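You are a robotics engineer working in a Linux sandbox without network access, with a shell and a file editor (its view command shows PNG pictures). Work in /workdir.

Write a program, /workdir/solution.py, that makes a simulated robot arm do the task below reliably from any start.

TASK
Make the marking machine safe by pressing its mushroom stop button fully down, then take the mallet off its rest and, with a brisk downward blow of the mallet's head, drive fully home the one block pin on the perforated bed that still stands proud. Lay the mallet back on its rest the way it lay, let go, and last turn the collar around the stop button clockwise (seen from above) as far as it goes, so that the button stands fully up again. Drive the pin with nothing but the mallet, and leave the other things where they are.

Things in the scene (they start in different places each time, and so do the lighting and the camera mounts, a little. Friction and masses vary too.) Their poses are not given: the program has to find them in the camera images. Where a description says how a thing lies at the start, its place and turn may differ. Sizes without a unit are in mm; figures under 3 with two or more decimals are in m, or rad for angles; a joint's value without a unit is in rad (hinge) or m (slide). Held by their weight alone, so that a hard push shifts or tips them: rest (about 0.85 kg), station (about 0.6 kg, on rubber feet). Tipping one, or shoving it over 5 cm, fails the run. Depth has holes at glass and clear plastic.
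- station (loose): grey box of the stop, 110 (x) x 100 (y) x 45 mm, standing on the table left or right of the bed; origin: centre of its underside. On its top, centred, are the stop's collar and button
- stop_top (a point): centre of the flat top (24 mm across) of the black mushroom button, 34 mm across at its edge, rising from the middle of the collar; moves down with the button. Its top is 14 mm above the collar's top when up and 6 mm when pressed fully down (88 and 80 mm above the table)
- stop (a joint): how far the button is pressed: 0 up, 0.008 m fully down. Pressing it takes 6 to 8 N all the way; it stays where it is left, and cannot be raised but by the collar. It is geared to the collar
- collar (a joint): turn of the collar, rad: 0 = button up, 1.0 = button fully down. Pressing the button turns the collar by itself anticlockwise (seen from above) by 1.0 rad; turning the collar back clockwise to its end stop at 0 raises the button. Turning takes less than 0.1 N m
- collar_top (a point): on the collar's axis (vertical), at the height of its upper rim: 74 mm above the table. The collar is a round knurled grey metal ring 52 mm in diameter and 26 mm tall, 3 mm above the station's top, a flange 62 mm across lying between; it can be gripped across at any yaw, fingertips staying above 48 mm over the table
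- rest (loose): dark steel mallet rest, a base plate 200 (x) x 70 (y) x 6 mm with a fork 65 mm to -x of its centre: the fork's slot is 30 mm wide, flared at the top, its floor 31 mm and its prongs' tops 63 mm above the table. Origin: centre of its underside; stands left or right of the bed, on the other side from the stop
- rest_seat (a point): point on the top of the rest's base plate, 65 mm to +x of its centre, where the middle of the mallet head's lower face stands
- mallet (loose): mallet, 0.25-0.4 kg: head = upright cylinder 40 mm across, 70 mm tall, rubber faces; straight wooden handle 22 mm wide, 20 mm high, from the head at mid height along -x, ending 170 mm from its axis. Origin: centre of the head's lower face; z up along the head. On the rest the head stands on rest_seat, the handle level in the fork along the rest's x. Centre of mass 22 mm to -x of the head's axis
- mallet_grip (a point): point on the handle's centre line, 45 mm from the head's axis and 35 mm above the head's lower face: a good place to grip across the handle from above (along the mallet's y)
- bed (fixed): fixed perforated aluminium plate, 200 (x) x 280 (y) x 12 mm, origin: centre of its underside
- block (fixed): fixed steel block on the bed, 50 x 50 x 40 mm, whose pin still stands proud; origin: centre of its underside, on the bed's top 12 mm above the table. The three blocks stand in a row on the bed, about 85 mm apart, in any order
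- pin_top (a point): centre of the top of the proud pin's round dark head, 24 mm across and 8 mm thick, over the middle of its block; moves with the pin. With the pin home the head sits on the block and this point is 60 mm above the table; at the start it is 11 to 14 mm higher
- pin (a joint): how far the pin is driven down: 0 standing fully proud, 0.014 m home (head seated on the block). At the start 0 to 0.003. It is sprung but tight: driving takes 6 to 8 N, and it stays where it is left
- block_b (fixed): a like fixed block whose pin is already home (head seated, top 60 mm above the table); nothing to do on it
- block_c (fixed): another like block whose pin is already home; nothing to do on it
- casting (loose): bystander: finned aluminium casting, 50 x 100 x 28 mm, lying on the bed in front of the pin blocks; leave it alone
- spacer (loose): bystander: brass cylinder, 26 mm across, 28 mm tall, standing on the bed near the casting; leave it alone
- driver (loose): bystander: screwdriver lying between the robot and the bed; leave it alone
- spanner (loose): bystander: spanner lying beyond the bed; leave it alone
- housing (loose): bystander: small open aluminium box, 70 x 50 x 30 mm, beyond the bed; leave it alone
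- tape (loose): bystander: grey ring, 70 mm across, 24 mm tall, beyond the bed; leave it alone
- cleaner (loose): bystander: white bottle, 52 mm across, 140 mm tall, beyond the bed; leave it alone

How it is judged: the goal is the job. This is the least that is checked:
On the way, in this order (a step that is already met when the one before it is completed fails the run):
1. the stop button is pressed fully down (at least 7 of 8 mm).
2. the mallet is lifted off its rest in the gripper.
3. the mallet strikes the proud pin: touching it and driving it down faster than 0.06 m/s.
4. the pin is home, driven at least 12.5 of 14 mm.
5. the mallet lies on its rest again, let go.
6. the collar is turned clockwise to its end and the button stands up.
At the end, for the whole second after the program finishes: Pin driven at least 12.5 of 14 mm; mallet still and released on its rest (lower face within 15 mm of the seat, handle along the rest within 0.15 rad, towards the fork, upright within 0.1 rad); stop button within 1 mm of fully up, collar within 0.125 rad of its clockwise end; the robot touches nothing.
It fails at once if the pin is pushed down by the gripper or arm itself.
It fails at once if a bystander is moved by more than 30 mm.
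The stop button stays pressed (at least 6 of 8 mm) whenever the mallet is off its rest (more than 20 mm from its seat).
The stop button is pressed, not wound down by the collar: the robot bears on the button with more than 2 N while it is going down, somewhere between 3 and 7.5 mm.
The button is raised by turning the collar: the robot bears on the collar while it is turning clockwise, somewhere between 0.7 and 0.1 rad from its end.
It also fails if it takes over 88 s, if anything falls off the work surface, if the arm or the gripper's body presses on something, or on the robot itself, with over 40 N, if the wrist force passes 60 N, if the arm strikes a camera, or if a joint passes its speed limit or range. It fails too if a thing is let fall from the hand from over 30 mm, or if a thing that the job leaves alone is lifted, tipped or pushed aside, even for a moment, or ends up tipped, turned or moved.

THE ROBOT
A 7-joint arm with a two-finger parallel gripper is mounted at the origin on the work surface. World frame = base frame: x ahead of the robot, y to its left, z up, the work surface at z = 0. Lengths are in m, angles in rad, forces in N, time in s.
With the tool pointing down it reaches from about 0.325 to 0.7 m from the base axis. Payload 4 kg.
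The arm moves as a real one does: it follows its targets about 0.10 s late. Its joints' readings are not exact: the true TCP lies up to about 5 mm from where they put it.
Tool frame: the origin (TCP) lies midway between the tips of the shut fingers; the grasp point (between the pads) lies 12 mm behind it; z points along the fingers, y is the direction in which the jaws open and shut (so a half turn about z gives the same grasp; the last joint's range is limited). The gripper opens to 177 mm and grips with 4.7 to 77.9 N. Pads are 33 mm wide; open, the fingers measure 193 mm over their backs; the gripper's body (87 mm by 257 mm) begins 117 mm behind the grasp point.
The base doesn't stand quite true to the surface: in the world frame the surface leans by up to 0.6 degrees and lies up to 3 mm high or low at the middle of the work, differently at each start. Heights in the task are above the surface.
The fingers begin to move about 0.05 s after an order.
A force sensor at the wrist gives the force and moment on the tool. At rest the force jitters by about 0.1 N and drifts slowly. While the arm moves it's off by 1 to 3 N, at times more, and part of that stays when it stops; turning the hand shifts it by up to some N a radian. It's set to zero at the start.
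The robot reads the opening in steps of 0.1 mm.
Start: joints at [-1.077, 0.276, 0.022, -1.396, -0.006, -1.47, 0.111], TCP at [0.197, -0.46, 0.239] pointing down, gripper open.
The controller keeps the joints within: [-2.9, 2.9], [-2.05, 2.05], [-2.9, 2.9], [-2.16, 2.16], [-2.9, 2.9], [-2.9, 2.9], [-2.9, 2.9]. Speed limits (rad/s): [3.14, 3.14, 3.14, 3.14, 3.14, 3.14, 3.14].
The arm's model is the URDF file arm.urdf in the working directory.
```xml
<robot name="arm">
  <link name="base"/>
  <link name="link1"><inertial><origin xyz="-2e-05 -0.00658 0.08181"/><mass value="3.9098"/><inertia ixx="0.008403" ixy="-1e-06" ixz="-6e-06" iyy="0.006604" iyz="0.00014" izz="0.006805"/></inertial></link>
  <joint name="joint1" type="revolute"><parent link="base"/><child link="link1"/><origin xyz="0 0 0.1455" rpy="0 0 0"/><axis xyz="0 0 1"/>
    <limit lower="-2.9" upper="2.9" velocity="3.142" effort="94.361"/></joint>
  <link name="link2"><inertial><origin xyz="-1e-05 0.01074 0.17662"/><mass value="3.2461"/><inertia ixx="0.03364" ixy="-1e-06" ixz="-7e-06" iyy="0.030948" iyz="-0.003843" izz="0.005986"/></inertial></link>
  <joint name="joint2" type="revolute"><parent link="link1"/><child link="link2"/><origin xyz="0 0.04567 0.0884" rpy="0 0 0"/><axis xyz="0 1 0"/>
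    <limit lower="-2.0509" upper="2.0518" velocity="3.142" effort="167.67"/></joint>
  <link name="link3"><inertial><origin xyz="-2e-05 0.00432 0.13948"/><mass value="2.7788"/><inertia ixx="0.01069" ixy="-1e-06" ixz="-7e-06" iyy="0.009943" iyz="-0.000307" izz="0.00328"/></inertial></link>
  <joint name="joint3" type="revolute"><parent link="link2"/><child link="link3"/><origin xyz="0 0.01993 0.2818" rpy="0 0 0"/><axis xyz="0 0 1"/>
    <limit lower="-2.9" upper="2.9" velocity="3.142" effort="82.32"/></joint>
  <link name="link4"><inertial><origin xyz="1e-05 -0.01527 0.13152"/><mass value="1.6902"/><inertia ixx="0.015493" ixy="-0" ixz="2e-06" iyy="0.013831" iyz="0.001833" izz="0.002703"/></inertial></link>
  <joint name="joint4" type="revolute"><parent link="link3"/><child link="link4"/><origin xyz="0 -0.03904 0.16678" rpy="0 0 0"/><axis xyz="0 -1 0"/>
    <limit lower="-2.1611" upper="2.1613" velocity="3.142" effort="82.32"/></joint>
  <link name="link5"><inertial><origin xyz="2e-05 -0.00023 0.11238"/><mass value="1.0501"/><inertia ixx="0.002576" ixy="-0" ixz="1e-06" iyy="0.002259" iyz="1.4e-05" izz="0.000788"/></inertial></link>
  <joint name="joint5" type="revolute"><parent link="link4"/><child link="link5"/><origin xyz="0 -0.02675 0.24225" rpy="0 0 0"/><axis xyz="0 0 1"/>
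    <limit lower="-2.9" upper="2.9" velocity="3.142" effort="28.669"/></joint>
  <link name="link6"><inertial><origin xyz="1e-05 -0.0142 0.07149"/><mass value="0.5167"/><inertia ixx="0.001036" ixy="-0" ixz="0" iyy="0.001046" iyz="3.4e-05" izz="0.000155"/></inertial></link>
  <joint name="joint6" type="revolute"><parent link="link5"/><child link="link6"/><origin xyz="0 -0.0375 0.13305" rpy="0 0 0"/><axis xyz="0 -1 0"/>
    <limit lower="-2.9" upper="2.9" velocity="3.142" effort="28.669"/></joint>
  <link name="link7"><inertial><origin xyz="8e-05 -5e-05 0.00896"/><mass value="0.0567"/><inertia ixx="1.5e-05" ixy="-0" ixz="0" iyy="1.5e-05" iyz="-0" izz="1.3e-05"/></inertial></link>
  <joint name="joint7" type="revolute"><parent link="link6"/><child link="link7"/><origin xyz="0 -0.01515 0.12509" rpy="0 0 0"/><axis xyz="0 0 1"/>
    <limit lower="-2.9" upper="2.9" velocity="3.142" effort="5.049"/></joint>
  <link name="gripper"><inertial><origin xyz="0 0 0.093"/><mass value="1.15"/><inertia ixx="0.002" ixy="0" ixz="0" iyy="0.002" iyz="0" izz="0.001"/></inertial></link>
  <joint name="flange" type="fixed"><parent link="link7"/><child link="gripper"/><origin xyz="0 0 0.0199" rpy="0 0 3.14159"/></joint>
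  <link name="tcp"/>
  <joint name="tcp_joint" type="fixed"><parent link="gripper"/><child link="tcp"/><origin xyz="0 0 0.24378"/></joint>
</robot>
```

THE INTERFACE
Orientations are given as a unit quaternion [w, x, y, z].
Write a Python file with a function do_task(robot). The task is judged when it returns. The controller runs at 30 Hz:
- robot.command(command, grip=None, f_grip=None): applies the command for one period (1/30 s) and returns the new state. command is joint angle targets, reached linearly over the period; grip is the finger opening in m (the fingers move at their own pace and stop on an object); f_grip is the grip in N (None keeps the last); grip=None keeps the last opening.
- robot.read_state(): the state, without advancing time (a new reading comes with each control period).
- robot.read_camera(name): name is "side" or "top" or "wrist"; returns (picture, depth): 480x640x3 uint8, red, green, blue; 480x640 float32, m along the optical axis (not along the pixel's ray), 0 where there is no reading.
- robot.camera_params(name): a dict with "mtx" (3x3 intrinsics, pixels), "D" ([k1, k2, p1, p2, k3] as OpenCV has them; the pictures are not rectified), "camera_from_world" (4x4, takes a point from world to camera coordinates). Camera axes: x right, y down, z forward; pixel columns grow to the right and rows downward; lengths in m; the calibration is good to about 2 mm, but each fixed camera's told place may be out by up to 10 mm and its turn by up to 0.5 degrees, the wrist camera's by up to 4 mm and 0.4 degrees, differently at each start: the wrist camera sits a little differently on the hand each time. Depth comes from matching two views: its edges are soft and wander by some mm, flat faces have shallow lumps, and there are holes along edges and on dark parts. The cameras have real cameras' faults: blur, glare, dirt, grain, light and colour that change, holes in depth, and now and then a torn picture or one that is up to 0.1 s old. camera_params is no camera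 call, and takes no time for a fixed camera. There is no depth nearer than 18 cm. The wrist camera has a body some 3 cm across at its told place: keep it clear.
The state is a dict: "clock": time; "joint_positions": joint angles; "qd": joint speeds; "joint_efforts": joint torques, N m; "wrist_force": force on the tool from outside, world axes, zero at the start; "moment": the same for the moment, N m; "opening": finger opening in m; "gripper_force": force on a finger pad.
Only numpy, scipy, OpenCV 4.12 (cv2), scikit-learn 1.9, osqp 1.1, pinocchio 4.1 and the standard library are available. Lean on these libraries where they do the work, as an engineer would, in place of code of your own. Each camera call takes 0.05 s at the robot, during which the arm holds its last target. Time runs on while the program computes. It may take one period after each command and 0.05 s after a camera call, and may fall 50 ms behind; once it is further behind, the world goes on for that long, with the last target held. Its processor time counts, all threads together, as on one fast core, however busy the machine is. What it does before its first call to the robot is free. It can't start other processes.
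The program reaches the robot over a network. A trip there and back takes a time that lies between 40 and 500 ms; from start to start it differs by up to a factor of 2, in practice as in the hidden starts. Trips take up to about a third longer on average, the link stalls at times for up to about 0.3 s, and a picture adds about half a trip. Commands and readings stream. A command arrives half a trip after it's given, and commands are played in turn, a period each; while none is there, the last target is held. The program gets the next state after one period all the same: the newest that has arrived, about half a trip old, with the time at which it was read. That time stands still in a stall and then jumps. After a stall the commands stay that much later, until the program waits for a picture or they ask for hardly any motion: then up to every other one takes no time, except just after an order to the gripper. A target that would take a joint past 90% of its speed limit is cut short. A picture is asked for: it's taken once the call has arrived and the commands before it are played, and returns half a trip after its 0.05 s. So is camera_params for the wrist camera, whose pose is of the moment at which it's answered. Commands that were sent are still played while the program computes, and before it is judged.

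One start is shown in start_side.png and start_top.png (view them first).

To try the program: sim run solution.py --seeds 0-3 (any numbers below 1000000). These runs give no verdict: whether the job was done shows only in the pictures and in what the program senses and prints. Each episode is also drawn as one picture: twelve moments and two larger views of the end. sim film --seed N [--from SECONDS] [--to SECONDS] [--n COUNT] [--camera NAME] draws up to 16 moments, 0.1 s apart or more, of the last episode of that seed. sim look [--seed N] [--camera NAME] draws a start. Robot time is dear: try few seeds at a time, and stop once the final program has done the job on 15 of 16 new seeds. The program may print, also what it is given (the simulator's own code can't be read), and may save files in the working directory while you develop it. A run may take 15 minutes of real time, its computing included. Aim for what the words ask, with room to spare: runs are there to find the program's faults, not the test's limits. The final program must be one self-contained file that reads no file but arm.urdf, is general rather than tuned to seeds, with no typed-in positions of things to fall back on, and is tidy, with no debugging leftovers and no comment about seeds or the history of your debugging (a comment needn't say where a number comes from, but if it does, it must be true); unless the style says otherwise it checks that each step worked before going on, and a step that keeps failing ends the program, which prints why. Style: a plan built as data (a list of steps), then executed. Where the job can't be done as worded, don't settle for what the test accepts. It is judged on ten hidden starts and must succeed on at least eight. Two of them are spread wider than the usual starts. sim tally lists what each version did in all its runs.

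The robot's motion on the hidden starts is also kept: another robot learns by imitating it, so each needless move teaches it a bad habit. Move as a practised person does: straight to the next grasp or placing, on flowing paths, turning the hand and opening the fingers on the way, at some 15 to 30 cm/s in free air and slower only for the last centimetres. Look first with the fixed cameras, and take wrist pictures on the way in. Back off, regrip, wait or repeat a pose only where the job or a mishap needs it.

View /workdir/start_side.png

View /workdir/start_top.png

```bash
cd /workdir; ls -la; sim --help; sim run --help; sim look --help; sim film --help; nproc; python3 -V
```

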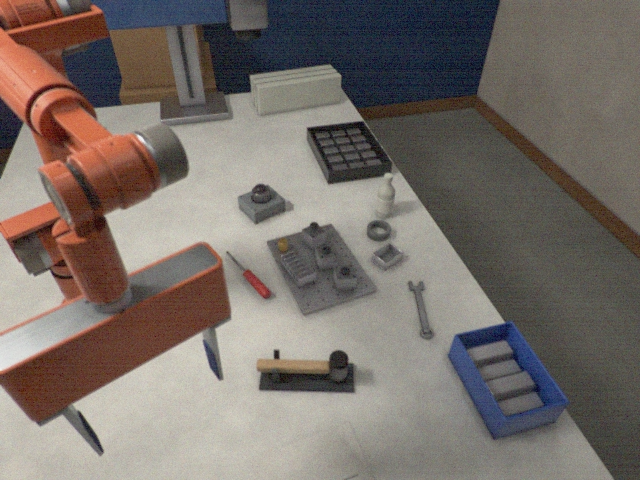

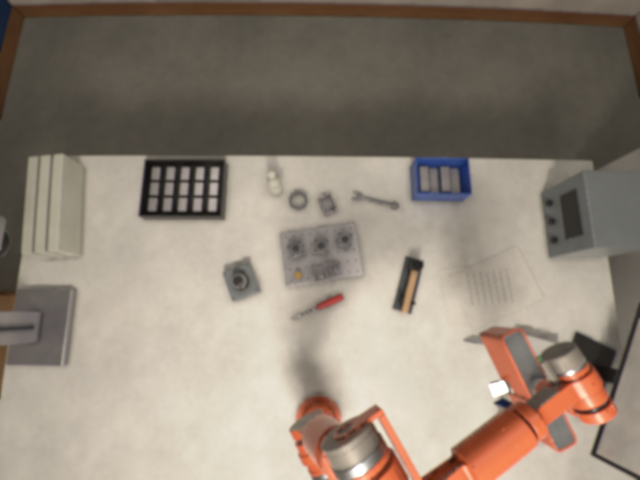

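```text
total 880
drwxr-xr-x  3 agent agent   4096 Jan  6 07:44 .
drwxr-xr-x 23 root  root    4096 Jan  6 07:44 ..
-rw-r--r--  1 agent agent   3474 Jan  1  1970 arm.urdf
drwxr-xr-x  2 agent agent   4096 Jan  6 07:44 pics
-rw-r--r--  1 agent agent 576617 Jan  1  1970 start_side.png
-rw-r--r--  1 agent agent 304443 Jan  1  1970 start_top.png
usage: sim [-h] {run,look,film,tally} ...

positional arguments:
  {run,look,film,tally}

options:
  -h, --help            show this help message and exit
usage: sim run [-h] [--seeds SEEDS] [--film] program

positional arguments:
  program

options:
  -h, --help     show this help message and exit
  --seeds SEEDS
  --film
usage: sim look [-h] [--seed SEED] [--camera CAMERA]

options:
  -h, --help       show this help message and exit
  --seed SEED
  --camera CAMERA
usage: sim film [-h] [--seed SEED] [--from START] [--to STOP] [--n N]
                [--camera CAMERA]

options:
  -h, --help       show this help message and exit
  --seed SEED
  --from START
  --to STOP
  --n N
  --camera CAMERA
4
Python 3.13.15
```

```bash
cd /workdir; mkdir -p dev data; cat > dev/probe.py <<'E'
import numpy as np, pickle, time, os
def do_task(robot):
    d={}
    s=robot.read_state(); print(s)
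    for n in ("top","side","wrist"):
        t=robot.read_state()['clock']
        d[n]=robot.read_camera(n); d[n+'_p']=robot.camera_params(n)
        print(n,t,robot.read_state()['clock'],d[n+'_p'])
    d['s']=robot.read_state()
    k=len([f for f in os.listdir('/workdir/data') if f.startswith('p')])
    pickle.dump(d,open(f'/workdir/data/p{time.time_ns()}.pkl','wb'))
E
sim run dev/probe.py --seeds 0-1; ls data pics; sim tally; cat arm.urdf | tail -5
```

```bash
cd /workdir; for s in 2 3 4 5 6 7; do sim look --seed $s --camera top; done; sim look --seed 2 --camera wrist; ls pics
```

```text
seed 0: ran (2.4 s)
  peaks (forces smoothed over 0.04 s; joint_speed as a share of its limit): {'wrist_N': 0.02, 'joint_speed': 0.0}
  printed:
    {'clock': 0.0, 'joint_positions': array([-1.0759342 ,  0.2757312 ,  0.02607436, -1.3963138 , -0.00621265,
           -1.46998511,  0.11151762]), 'qd': array([-1.16775075e-03, -7.78562259e-04, -1.13345691e-03,  4.88682783e-04,
            4.69607282e-04,  1.15310080e-03,  1.51367455e-05]), 'joint_efforts': array([ -0.16667864, -28.27332371,  -0.91748116,  15.46468841,
            -1.61549842,   0.12785685,   0.03968513]), 'wrist_force': array([0., 0., 0.]), 'moment': array([-0.00246252, -0.00159285, -0.00370402]), 'gripper_force': 0.0, 'opening': 0.177378}
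    top 0.0 0.2167 {'mtx': array([[333.71428571,   0.        , 323.5       ],
           [  0.        , 333.71428571, 245.78571429],
           [  0.        ,   0.        ,   1.        ]]), 'D': array([-0.0309,  0.    ,  0.    ,  0.    ,  0.    ]), 'camera_from_world': array([[-0.01014645, -0.99994015, -0.00409236, -0.00246495],
           [-0.98505434,  0.01069897, -0.17191127,  0.58385254],
           [ 0.17194476,  0.00228691, -0.98510394,  1.12506604],
           [ 0.        ,  0.        ,  0.        ,  1.        ]])}
    side 0.2167 0.525 {'mtx': array([[462.02      ,   0.        , 323.15333333],
           [  0.        , 462.16      , 241.62666667],
           [  0.        ,   0.        ,   1.        ]]), 'D': array([ 5.900e-03, -4.444e-02, -1.500e-04, -7.000e-05,  3.001e-02]), 'camera_from_world': array([[ 9.60312701e-01, -2.78923929e-01,  9.78514928e-04,
            -5.54243458e-01],
           [-1.85681692e-01, -6.41897141e-01, -7.43969334e-01,
             1.62336438e-01],
           [ 2.08138955e-01,  7.14261508e-01, -6.68213045e-01,
             1.13275357e+00],
           [ 0.00000000e+00,  0.00000000e+00,  0.00000000e+00,
             1.00000000e+00]])}
    wrist 0.525 1.025 {'mtx': array([[307.06666667,   0.        , 319.5       ],
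           [  0.        , 323.46666667, 239.5       ],
           [  0.        ,   0.        ,   1.        ]]), 'D': array([0.0112, 0.0008, 0.    , 0.    , 0.    ]), 'camera_from_world': array([[-9.17189034e-01, -3.98452187e-01, -3.60918361e-04,
            -2.31658786e-02],
           [-3.88947964e-01,  8.95114060e-01,  2.17922696e-01,
             4.60320300e-01],
           [-8.65087117e-02,  2.00016685e-01, -9.75965967e-01,
             5.76542151e-01],
           [ 0.00000000e+00,  0.00000000e+00,  0.00000000e+00,
             1.00000000e+00]])}
seed 1: ran (2.3 s)
  peaks (forces smoothed over 0.04 s; joint_speed as a share of its limit): {'wrist_N': 0.68, 'joint_speed': 0.0}
  printed:
    {'clock': 0.0, 'joint_positions': array([-1.07884111,  0.2796937 ,  0.02603554, -1.40006607, -0.00407351,
           -1.47017761,  0.11244501]), 'qd': array([ 0.00053418,  0.00412182,  0.00278485, -0.0024815 ,  0.00226852,
            0.00102523,  0.00019984]), 'joint_efforts': array([  0.21348518, -21.21776999,  -0.76179995,  11.78467093,
            -0.94753383,   0.05115748,   0.02942822]), 'wrist_force': array([0., 0., 0.]), 'moment': array([ 0.00365516, -0.00836285,  0.00247423]), 'gripper_force': 0.0, 'opening': 0.177378}
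    top 0.0 0.2 {'mtx': array([[333.71428571,   0.        , 323.5       ],
           [  0.        , 333.71428571, 245.78571429],
           [  0.        ,   0.        ,   1.        ]]), 'D': array([-0.0309,  0.    ,  0.    ,  0.    ,  0.    ]), 'camera_from_world': array([[-0.0197783 , -0.99978459, -0.00629275,  0.02320768],
           [-0.98478156,  0.02056771, -0.17257535,  0.5748348 ],
           [ 0.1726676 ,  0.00278374, -0.98497622,  1.14330032],
           [ 0.        ,  0.        ,  0.        ,  1.        ]])}
    side 0.2 0.425 {'mtx': array([[462.02      ,   0.        , 323.15333333],
           [  0.        , 462.16      , 241.62666667],
           [  0.        ,   0.        ,   1.        ]]), 'D': array([ 5.900e-03, -4.444e-02, -1.500e-04, -7.000e-05,  3.001e-02]), 'camera_from_world': array([[ 0.9524392 , -0.30327787, -0.02970022, -0.54585334],
           [-0.22826505, -0.64548437, -0.72886556,  0.18799804],
           [ 0.20187777,  0.70097965, -0.68401235,  1.13551001],
           [ 0.        ,  0.        ,  0.        ,  1.        ]])}
    wrist 0.425 0.9333 {'mtx': array([[307.06666667,   0.        , 319.5       ],
           [  0.        , 323.46666667, 239.5       ],
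           [  0.        ,   0.        ,   1.        ]]), 'D': array([0.0112, 0.0008, 0.    , 0.    , 0.    ]), 'camera_from_world': array([[-0.9188171 , -0.39468012, -0.00165729, -0.02165495],
           [-0.3847969 ,  0.89485917,  0.22618226,  0.45642279],
           [-0.0877866 ,  0.20845785, -0.97408359,  0.57626892],
           [ 0.        ,  0.        ,  0.        ,  1.        ]])}
2 run
data:
p1799221545231590465.pkl
p1799221545329956053.pkl

pics:
version 1, dev/probe.py: 2 runs, on seeds 0-1; peak wrist force 1 N, highest fall 0 mm, largest shift of a thing to be left alone 0 mm
The program as it stands hasn't run.
  <link name="gripper"><inertial><origin xyz="0 0 0.093"/><mass value="1.15"/><inertia ixx="0.002" ixy="0" ixz="0" iyy="0.002" iyz="0" izz="0.001"/></inertial></link>
  <joint name="flange" type="fixed"><parent link="link7"/><child link="gripper"/><origin xyz="0 0 0.0199" rpy="0 0 3.14159"/></joint>
  <link name="tcp"/>
  <joint name="tcp_joint" type="fixed"><parent link="gripper"/><child link="tcp"/><origin xyz="0 0 0.24378"/></joint>
</robot>
```

```text
picture: /workdir/pics/look_1.png
picture: /workdir/pics/look_2.png
picture: /workdir/pics/look_3.png
picture: /workdir/pics/look_4.png
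picture: /workdir/pics/look_5.png
picture: /workdir/pics/look_6.png
picture: /workdir/pics/look_7.png
look_1.png
look_2.png
look_3.png
look_4.png
look_5.png
look_6.png
look_7.png
```

```bash
cd /workdir; python3 -c "
import cv2,numpy as np
im=[cv2.imread(f'pics/look_{i}.png') for i in range(1,7)]
print(im[0].shape)
cv2.imwrite('dev/m.png',np.vstack([np.hstack(im[:3]),np.hstack(im[3:])]))
"; python3 -c "import matplotlib; print('mpl')"
```

View /workdir/dev/m.png

View /workdir/pics/look_7.png

```text
(480, 640, 3)
Traceback (most recent call last):
  File "<string>", line 1, in <module>
    import matplotlib; print('mpl')
    ^^^^^^^^^^^^^^^^^
ModuleNotFoundError: No module named 'matplotlib'
```

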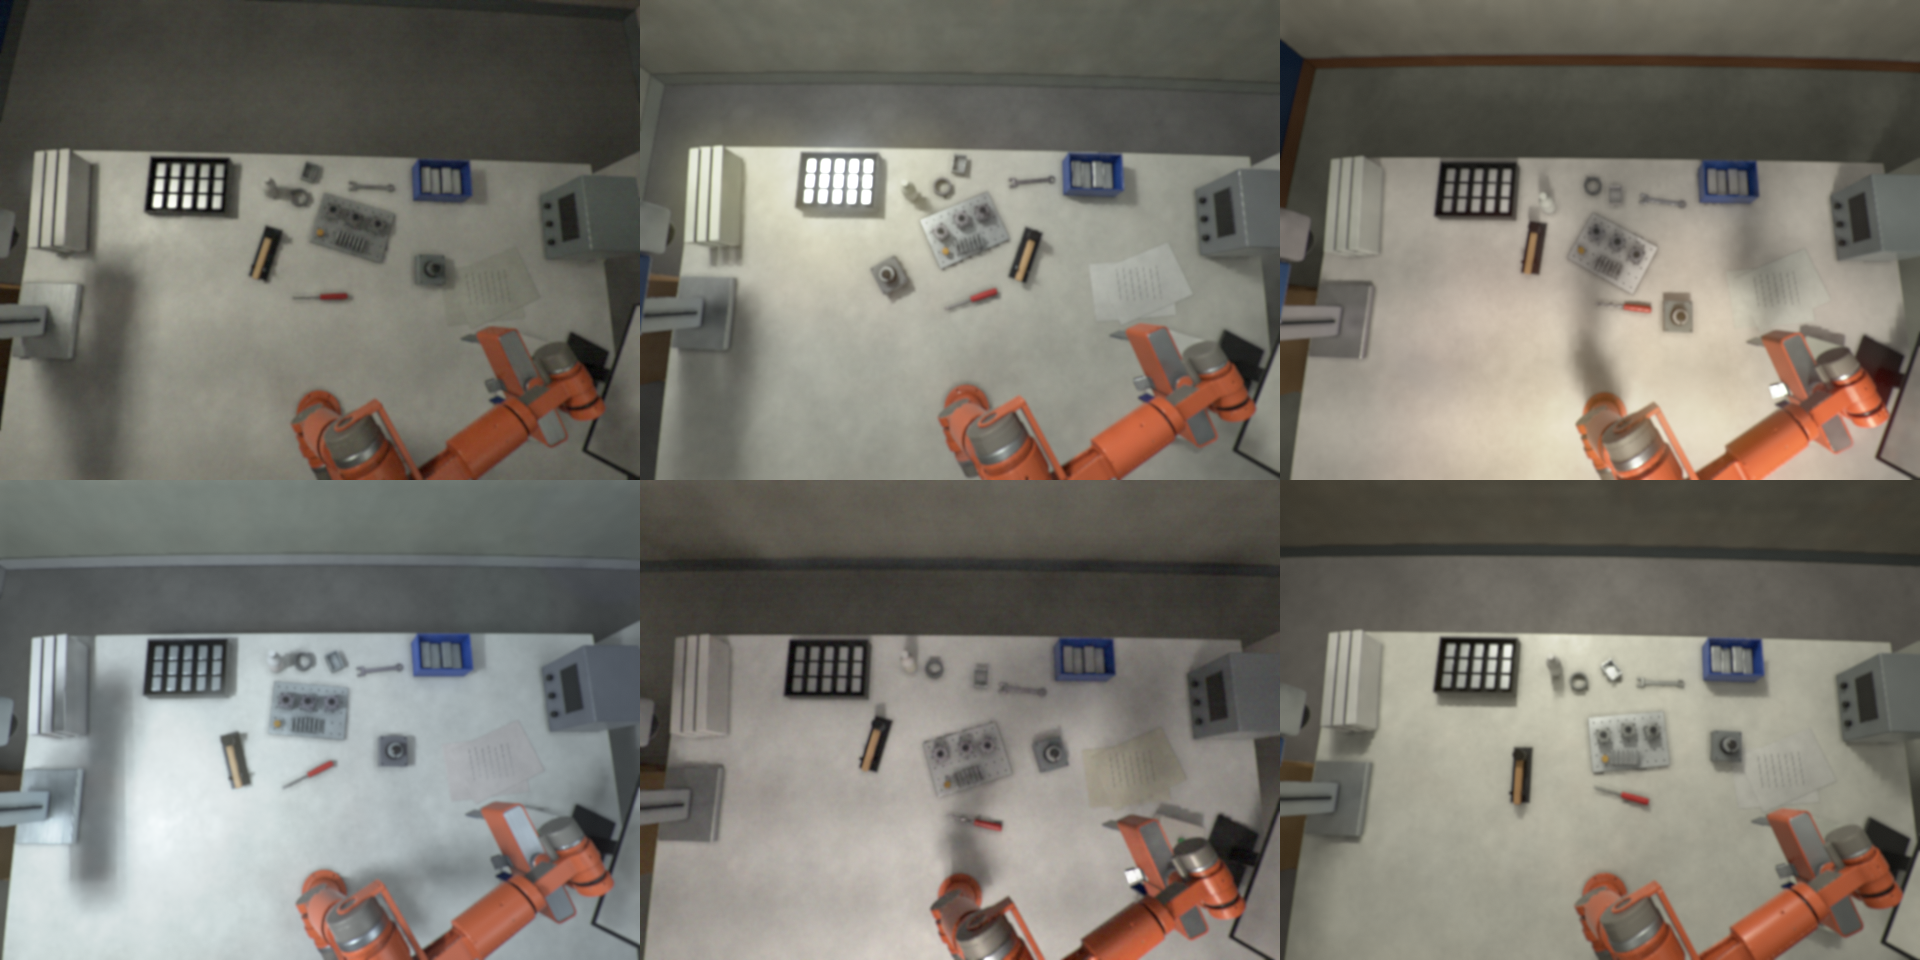

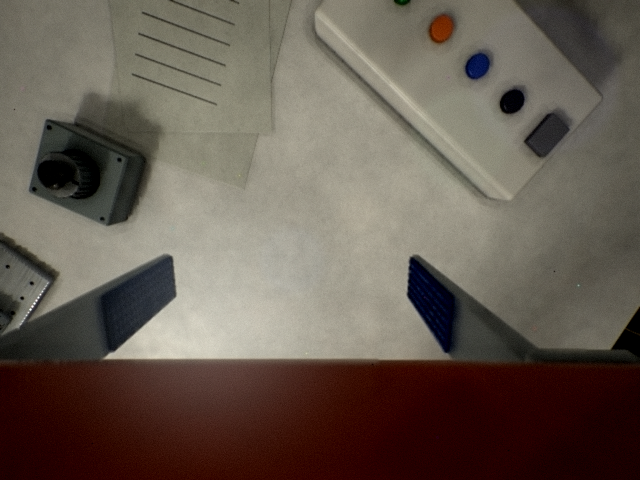

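```bash
cd /workdir; cat > dev/u.py <<'E'
import numpy as np, cv2, pickle, glob, pinocchio as pin
np.set_printoptions(precision=4,suppress=True,linewidth=160)
M=pin.buildModelFromUrdf('/workdir/arm.urdf'); Dt=M.createData(); F=M.getFrameId('tcp')
def fk(q):
    pin.framesForwardKinematics(M,Dt,np.array(q)); return Dt.oMf[F].homogeneous.copy()
def cloud(depth,p):
    u,v=np.meshgrid(np.arange(640.),np.arange(480.))
    r=cv2.undistortPoints(np.stack([u,v],-1).reshape(-1,1,2),p['mtx'],p['D']).reshape(480,640,2)
    P=np.dstack([r*depth[...,None],depth]); T=np.linalg.inv(p['camera_from_world'])
    W=P@T[:3,:3].T+T[:3,3]; W[depth==0]=np.nan; return W
def col(z,lo,hi):
    c=cv2.applyColorMap(np.clip(np.nan_to_num((z-lo)/(hi-lo))*255,0,255).astype(np.uint8),cv2.COLORMAP_TURBO); c[np.isnan(z)]=0; return c
E
cat > dev/a.py <<'E'
from u import *
rows=[]
for f in sorted(glob.glob('../data/p*.pkl')):
    d=pickle.load(open(f,'rb'))
    T=fk(d['s']['joint_positions']); print(T); print(np.linalg.inv(T)@np.linalg.inv(d['wrist_p']['camera_from_world']))
    r=[]
    for n in('top','side','wrist'):
        W=cloud(d[n][1],d[n+'_p']); print(n,np.linalg.inv(d[n+'_p']['camera_from_world'])[:3,3])
        c=col(W[...,2],-.02,.1)
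        if n=='top': c=cv2.resize(c[140:350,180:460],(640,480),interpolation=0)
        r.append(c)
    rows.append(np.hstack(r))
cv2.imwrite('m.png',np.vstack(rows))
E
cd dev; python3 a.py
```

View /workdir/dev/m.png

```text
[[ 0.3978 -0.9175  0.0007  0.199 ]
 [-0.9175 -0.3978  0.0006 -0.4588]
 [-0.0003 -0.0009 -1.      0.2384]
 [ 0.      0.      0.      1.    ]]
[[ 0.0008 -0.976  -0.2176  0.0747]
 [ 1.      0.0006  0.0007  0.0227]
 [-0.0005 -0.2176  0.976  -0.224 ]
 [ 0.      0.      0.      1.    ]]
top [ 0.3817 -0.0113  1.2087]
side [ 0.3266 -0.8595  0.8782]
wrist [ 0.2077 -0.5366  0.4624]
[[ 0.394  -0.9191 -0.0015  0.1975]
 [-0.9191 -0.394   0.0089 -0.4575]
 [-0.0088 -0.0022 -1.      0.2348]
 [ 0.      0.      0.      1.    ]]
[[ 0.0008 -0.976  -0.2176  0.0747]
 [ 1.      0.0006  0.0007  0.0227]
 [-0.0005 -0.2176  0.976  -0.224 ]
 [ 0.      0.      0.      1.    ]]
top [0.3691 0.0082 1.2255]
side [ 0.3336 -0.8402  0.8975]
wrist [ 0.2063 -0.5371  0.4581]
```

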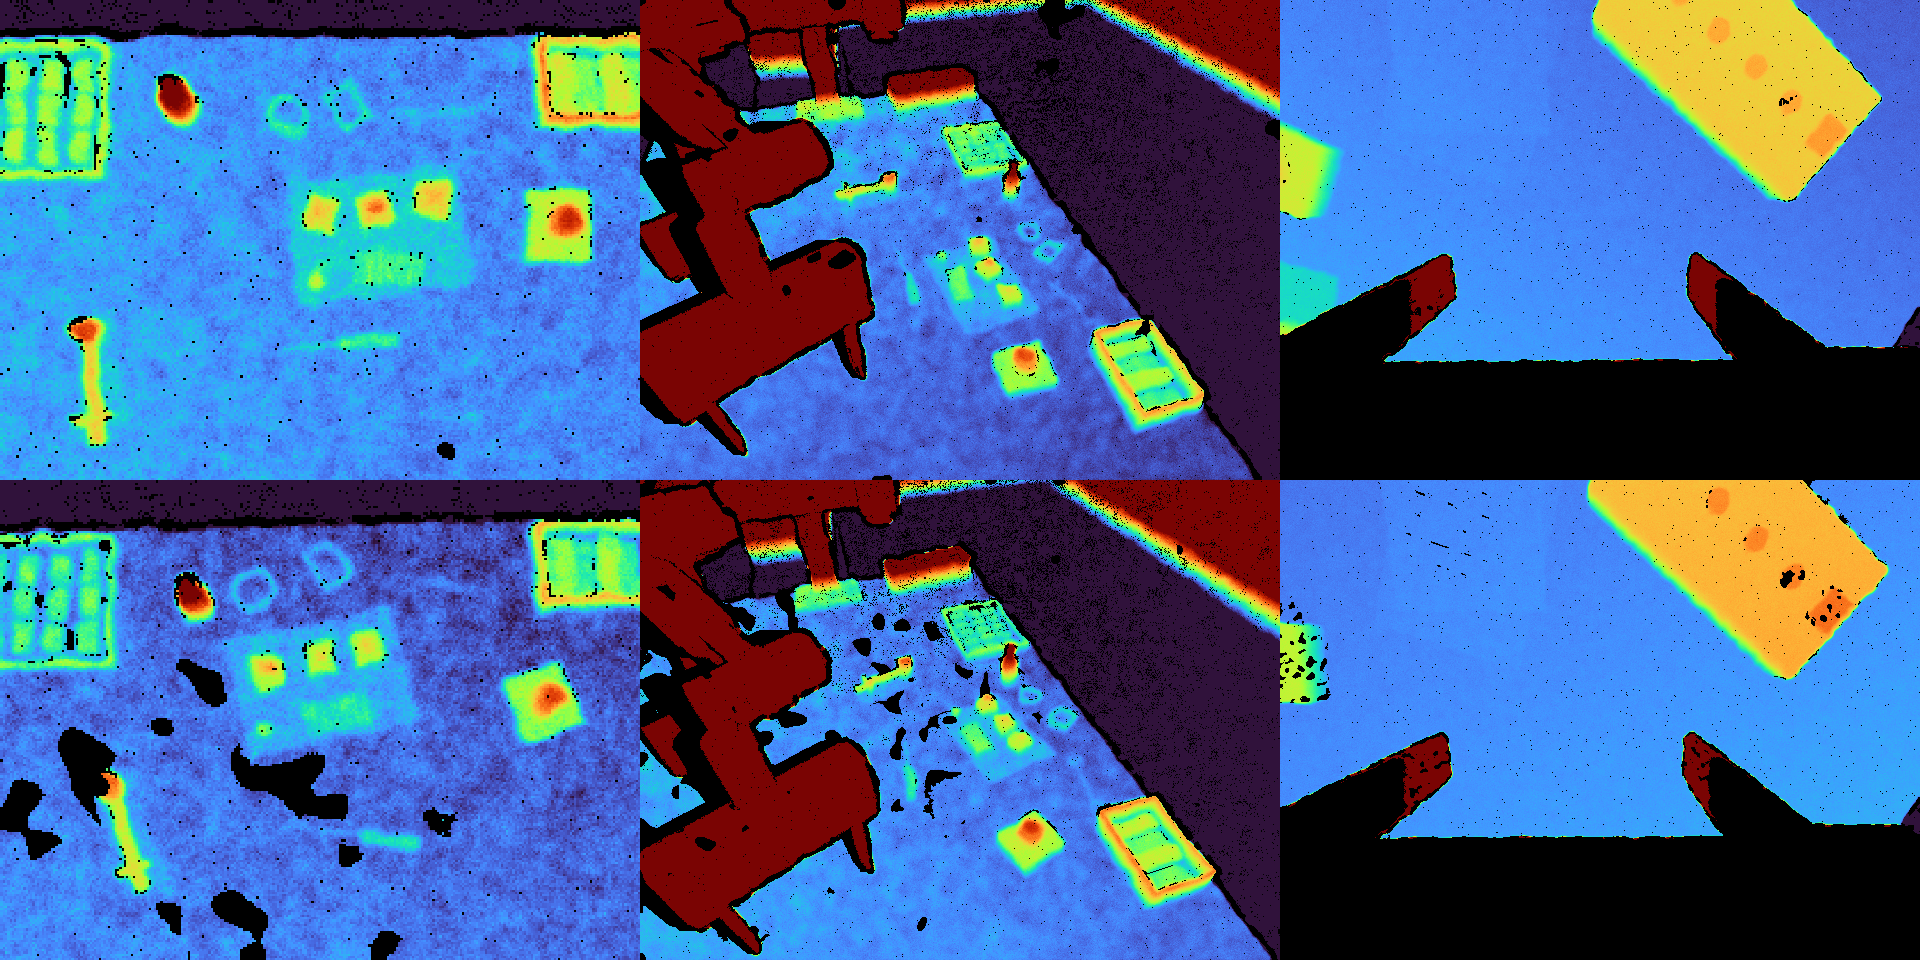

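```bash
cd /workdir; sim run dev/probe.py --seeds 2-17 | grep -E "^seed|^    (top|side|wrist)" | cut -c1-30 | paste - - - -; ls data | wc -l
cat > dev/a.py <<'E'
from u import *
rows=[];r2=[]
for f in sorted(glob.glob('../data/p*.pkl')):
    d=pickle.load(open(f,'rb'))
    W=cloud(d['top'][1],d['top_p'])
    c=col(W[...,2],-.02,.1)
    rows.append(cv2.resize(c[140:360,170:470],(450,330),interpolation=0))
    r2.append(d['wrist'][0][235:365,90:470,::-1])
cv2.imwrite('m.png',np.vstack([np.hstack(rows[i:i+4]) for i in range(2,18,4)]))
cv2.imwrite('m2.png',cv2.resize(np.vstack([np.hstack(r2[i:i+2]) for i in range(0,10,2)]),None,fx=2,fy=2,interpolation=cv2.INTER_CUBIC))
E
cd dev; python3 a.py
```

View /workdir/dev/m.png

View /workdir/dev/m2.png

```text
seed 2: ran (2.38 s)	    top 0.0 0.2667 {'mtx': arr	    side 0.2667 0.5417 {'mtx':	    wrist 0.5417 1.0 {'mtx': a
seed 3: ran (2.07 s)	    top 0.0 0.1667 {'mtx': arr	    side 0.1667 0.375 {'mtx': 	    wrist 0.375 0.725 {'mtx': 
seed 4: ran (2.02 s)	    top 0.0 0.1667 {'mtx': arr	    side 0.1667 0.3583 {'mtx':	    wrist 0.3583 0.675 {'mtx':
seed 5: ran (2.28 s)	    top 0.0 0.1167 {'mtx': arr	    side 0.1167 0.525 {'mtx': 	    wrist 0.525 0.9083 {'mtx':
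seed 6: ran (2.03 s)	    top 0.0 0.15 {'mtx': array	    side 0.15 0.3833 {'mtx': a	    wrist 0.3833 0.6833 {'mtx'
seed 7: ran (2.33 s)	    top 0.0 0.2083 {'mtx': arr	    side 0.2083 0.5 {'mtx': ar	    wrist 0.5 0.95 {'mtx': arr
seed 8: ran (2.03 s)	    top 0.0 0.175 {'mtx': arra	    side 0.175 0.4 {'mtx': arr	    wrist 0.4 0.6917 {'mtx': a
seed 9: ran (2.22 s)	    top 0.0 0.1917 {'mtx': arr	    side 0.1917 0.4417 {'mtx':	    wrist 0.4417 0.8333 {'mtx'
seed 10: ran (2.28 s)	    top 0.0 0.1917 {'mtx': arr	    side 0.1917 0.45 {'mtx': a	    wrist 0.45 0.9 {'mtx': arr
seed 11: ran (2.02 s)	    top 0.0 0.1583 {'mtx': arr	    side 0.1583 0.3583 {'mtx':	    wrist 0.3583 0.65 {'mtx': 
seed 12: ran (2.09 s)	    top 0.0 0.1417 {'mtx': arr	    side 0.1417 0.3833 {'mtx':	    wrist 0.3833 0.7417 {'mtx'
seed 13: ran (2.37 s)	    top 0.0 0.2 {'mtx': array(	    side 0.2 0.525 {'mtx': arr	    wrist 0.525 0.9833 {'mtx':
seed 14: ran (2.06 s)	    top 0.0 0.1667 {'mtx': arr	    side 0.1667 0.3917 {'mtx':	    wrist 0.3917 0.7083 {'mtx'
seed 15: ran (2.02 s)	    top 0.0 0.1667 {'mtx': arr	    side 0.1667 0.375 {'mtx': 	    wrist 0.375 0.6833 {'mtx':
seed 16: ran (2.29 s)	    top 0.0 0.225 {'mtx': arra	    side 0.225 0.4583 {'mtx': 	    wrist 0.4583 0.925 {'mtx':
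seed 17: ran (2.05 s)	    top 0.0 0.1583 {'mtx': arr	    side 0.1583 0.3833 {'mtx':	    wrist 0.3833 0.7 {'mtx': a
18
```

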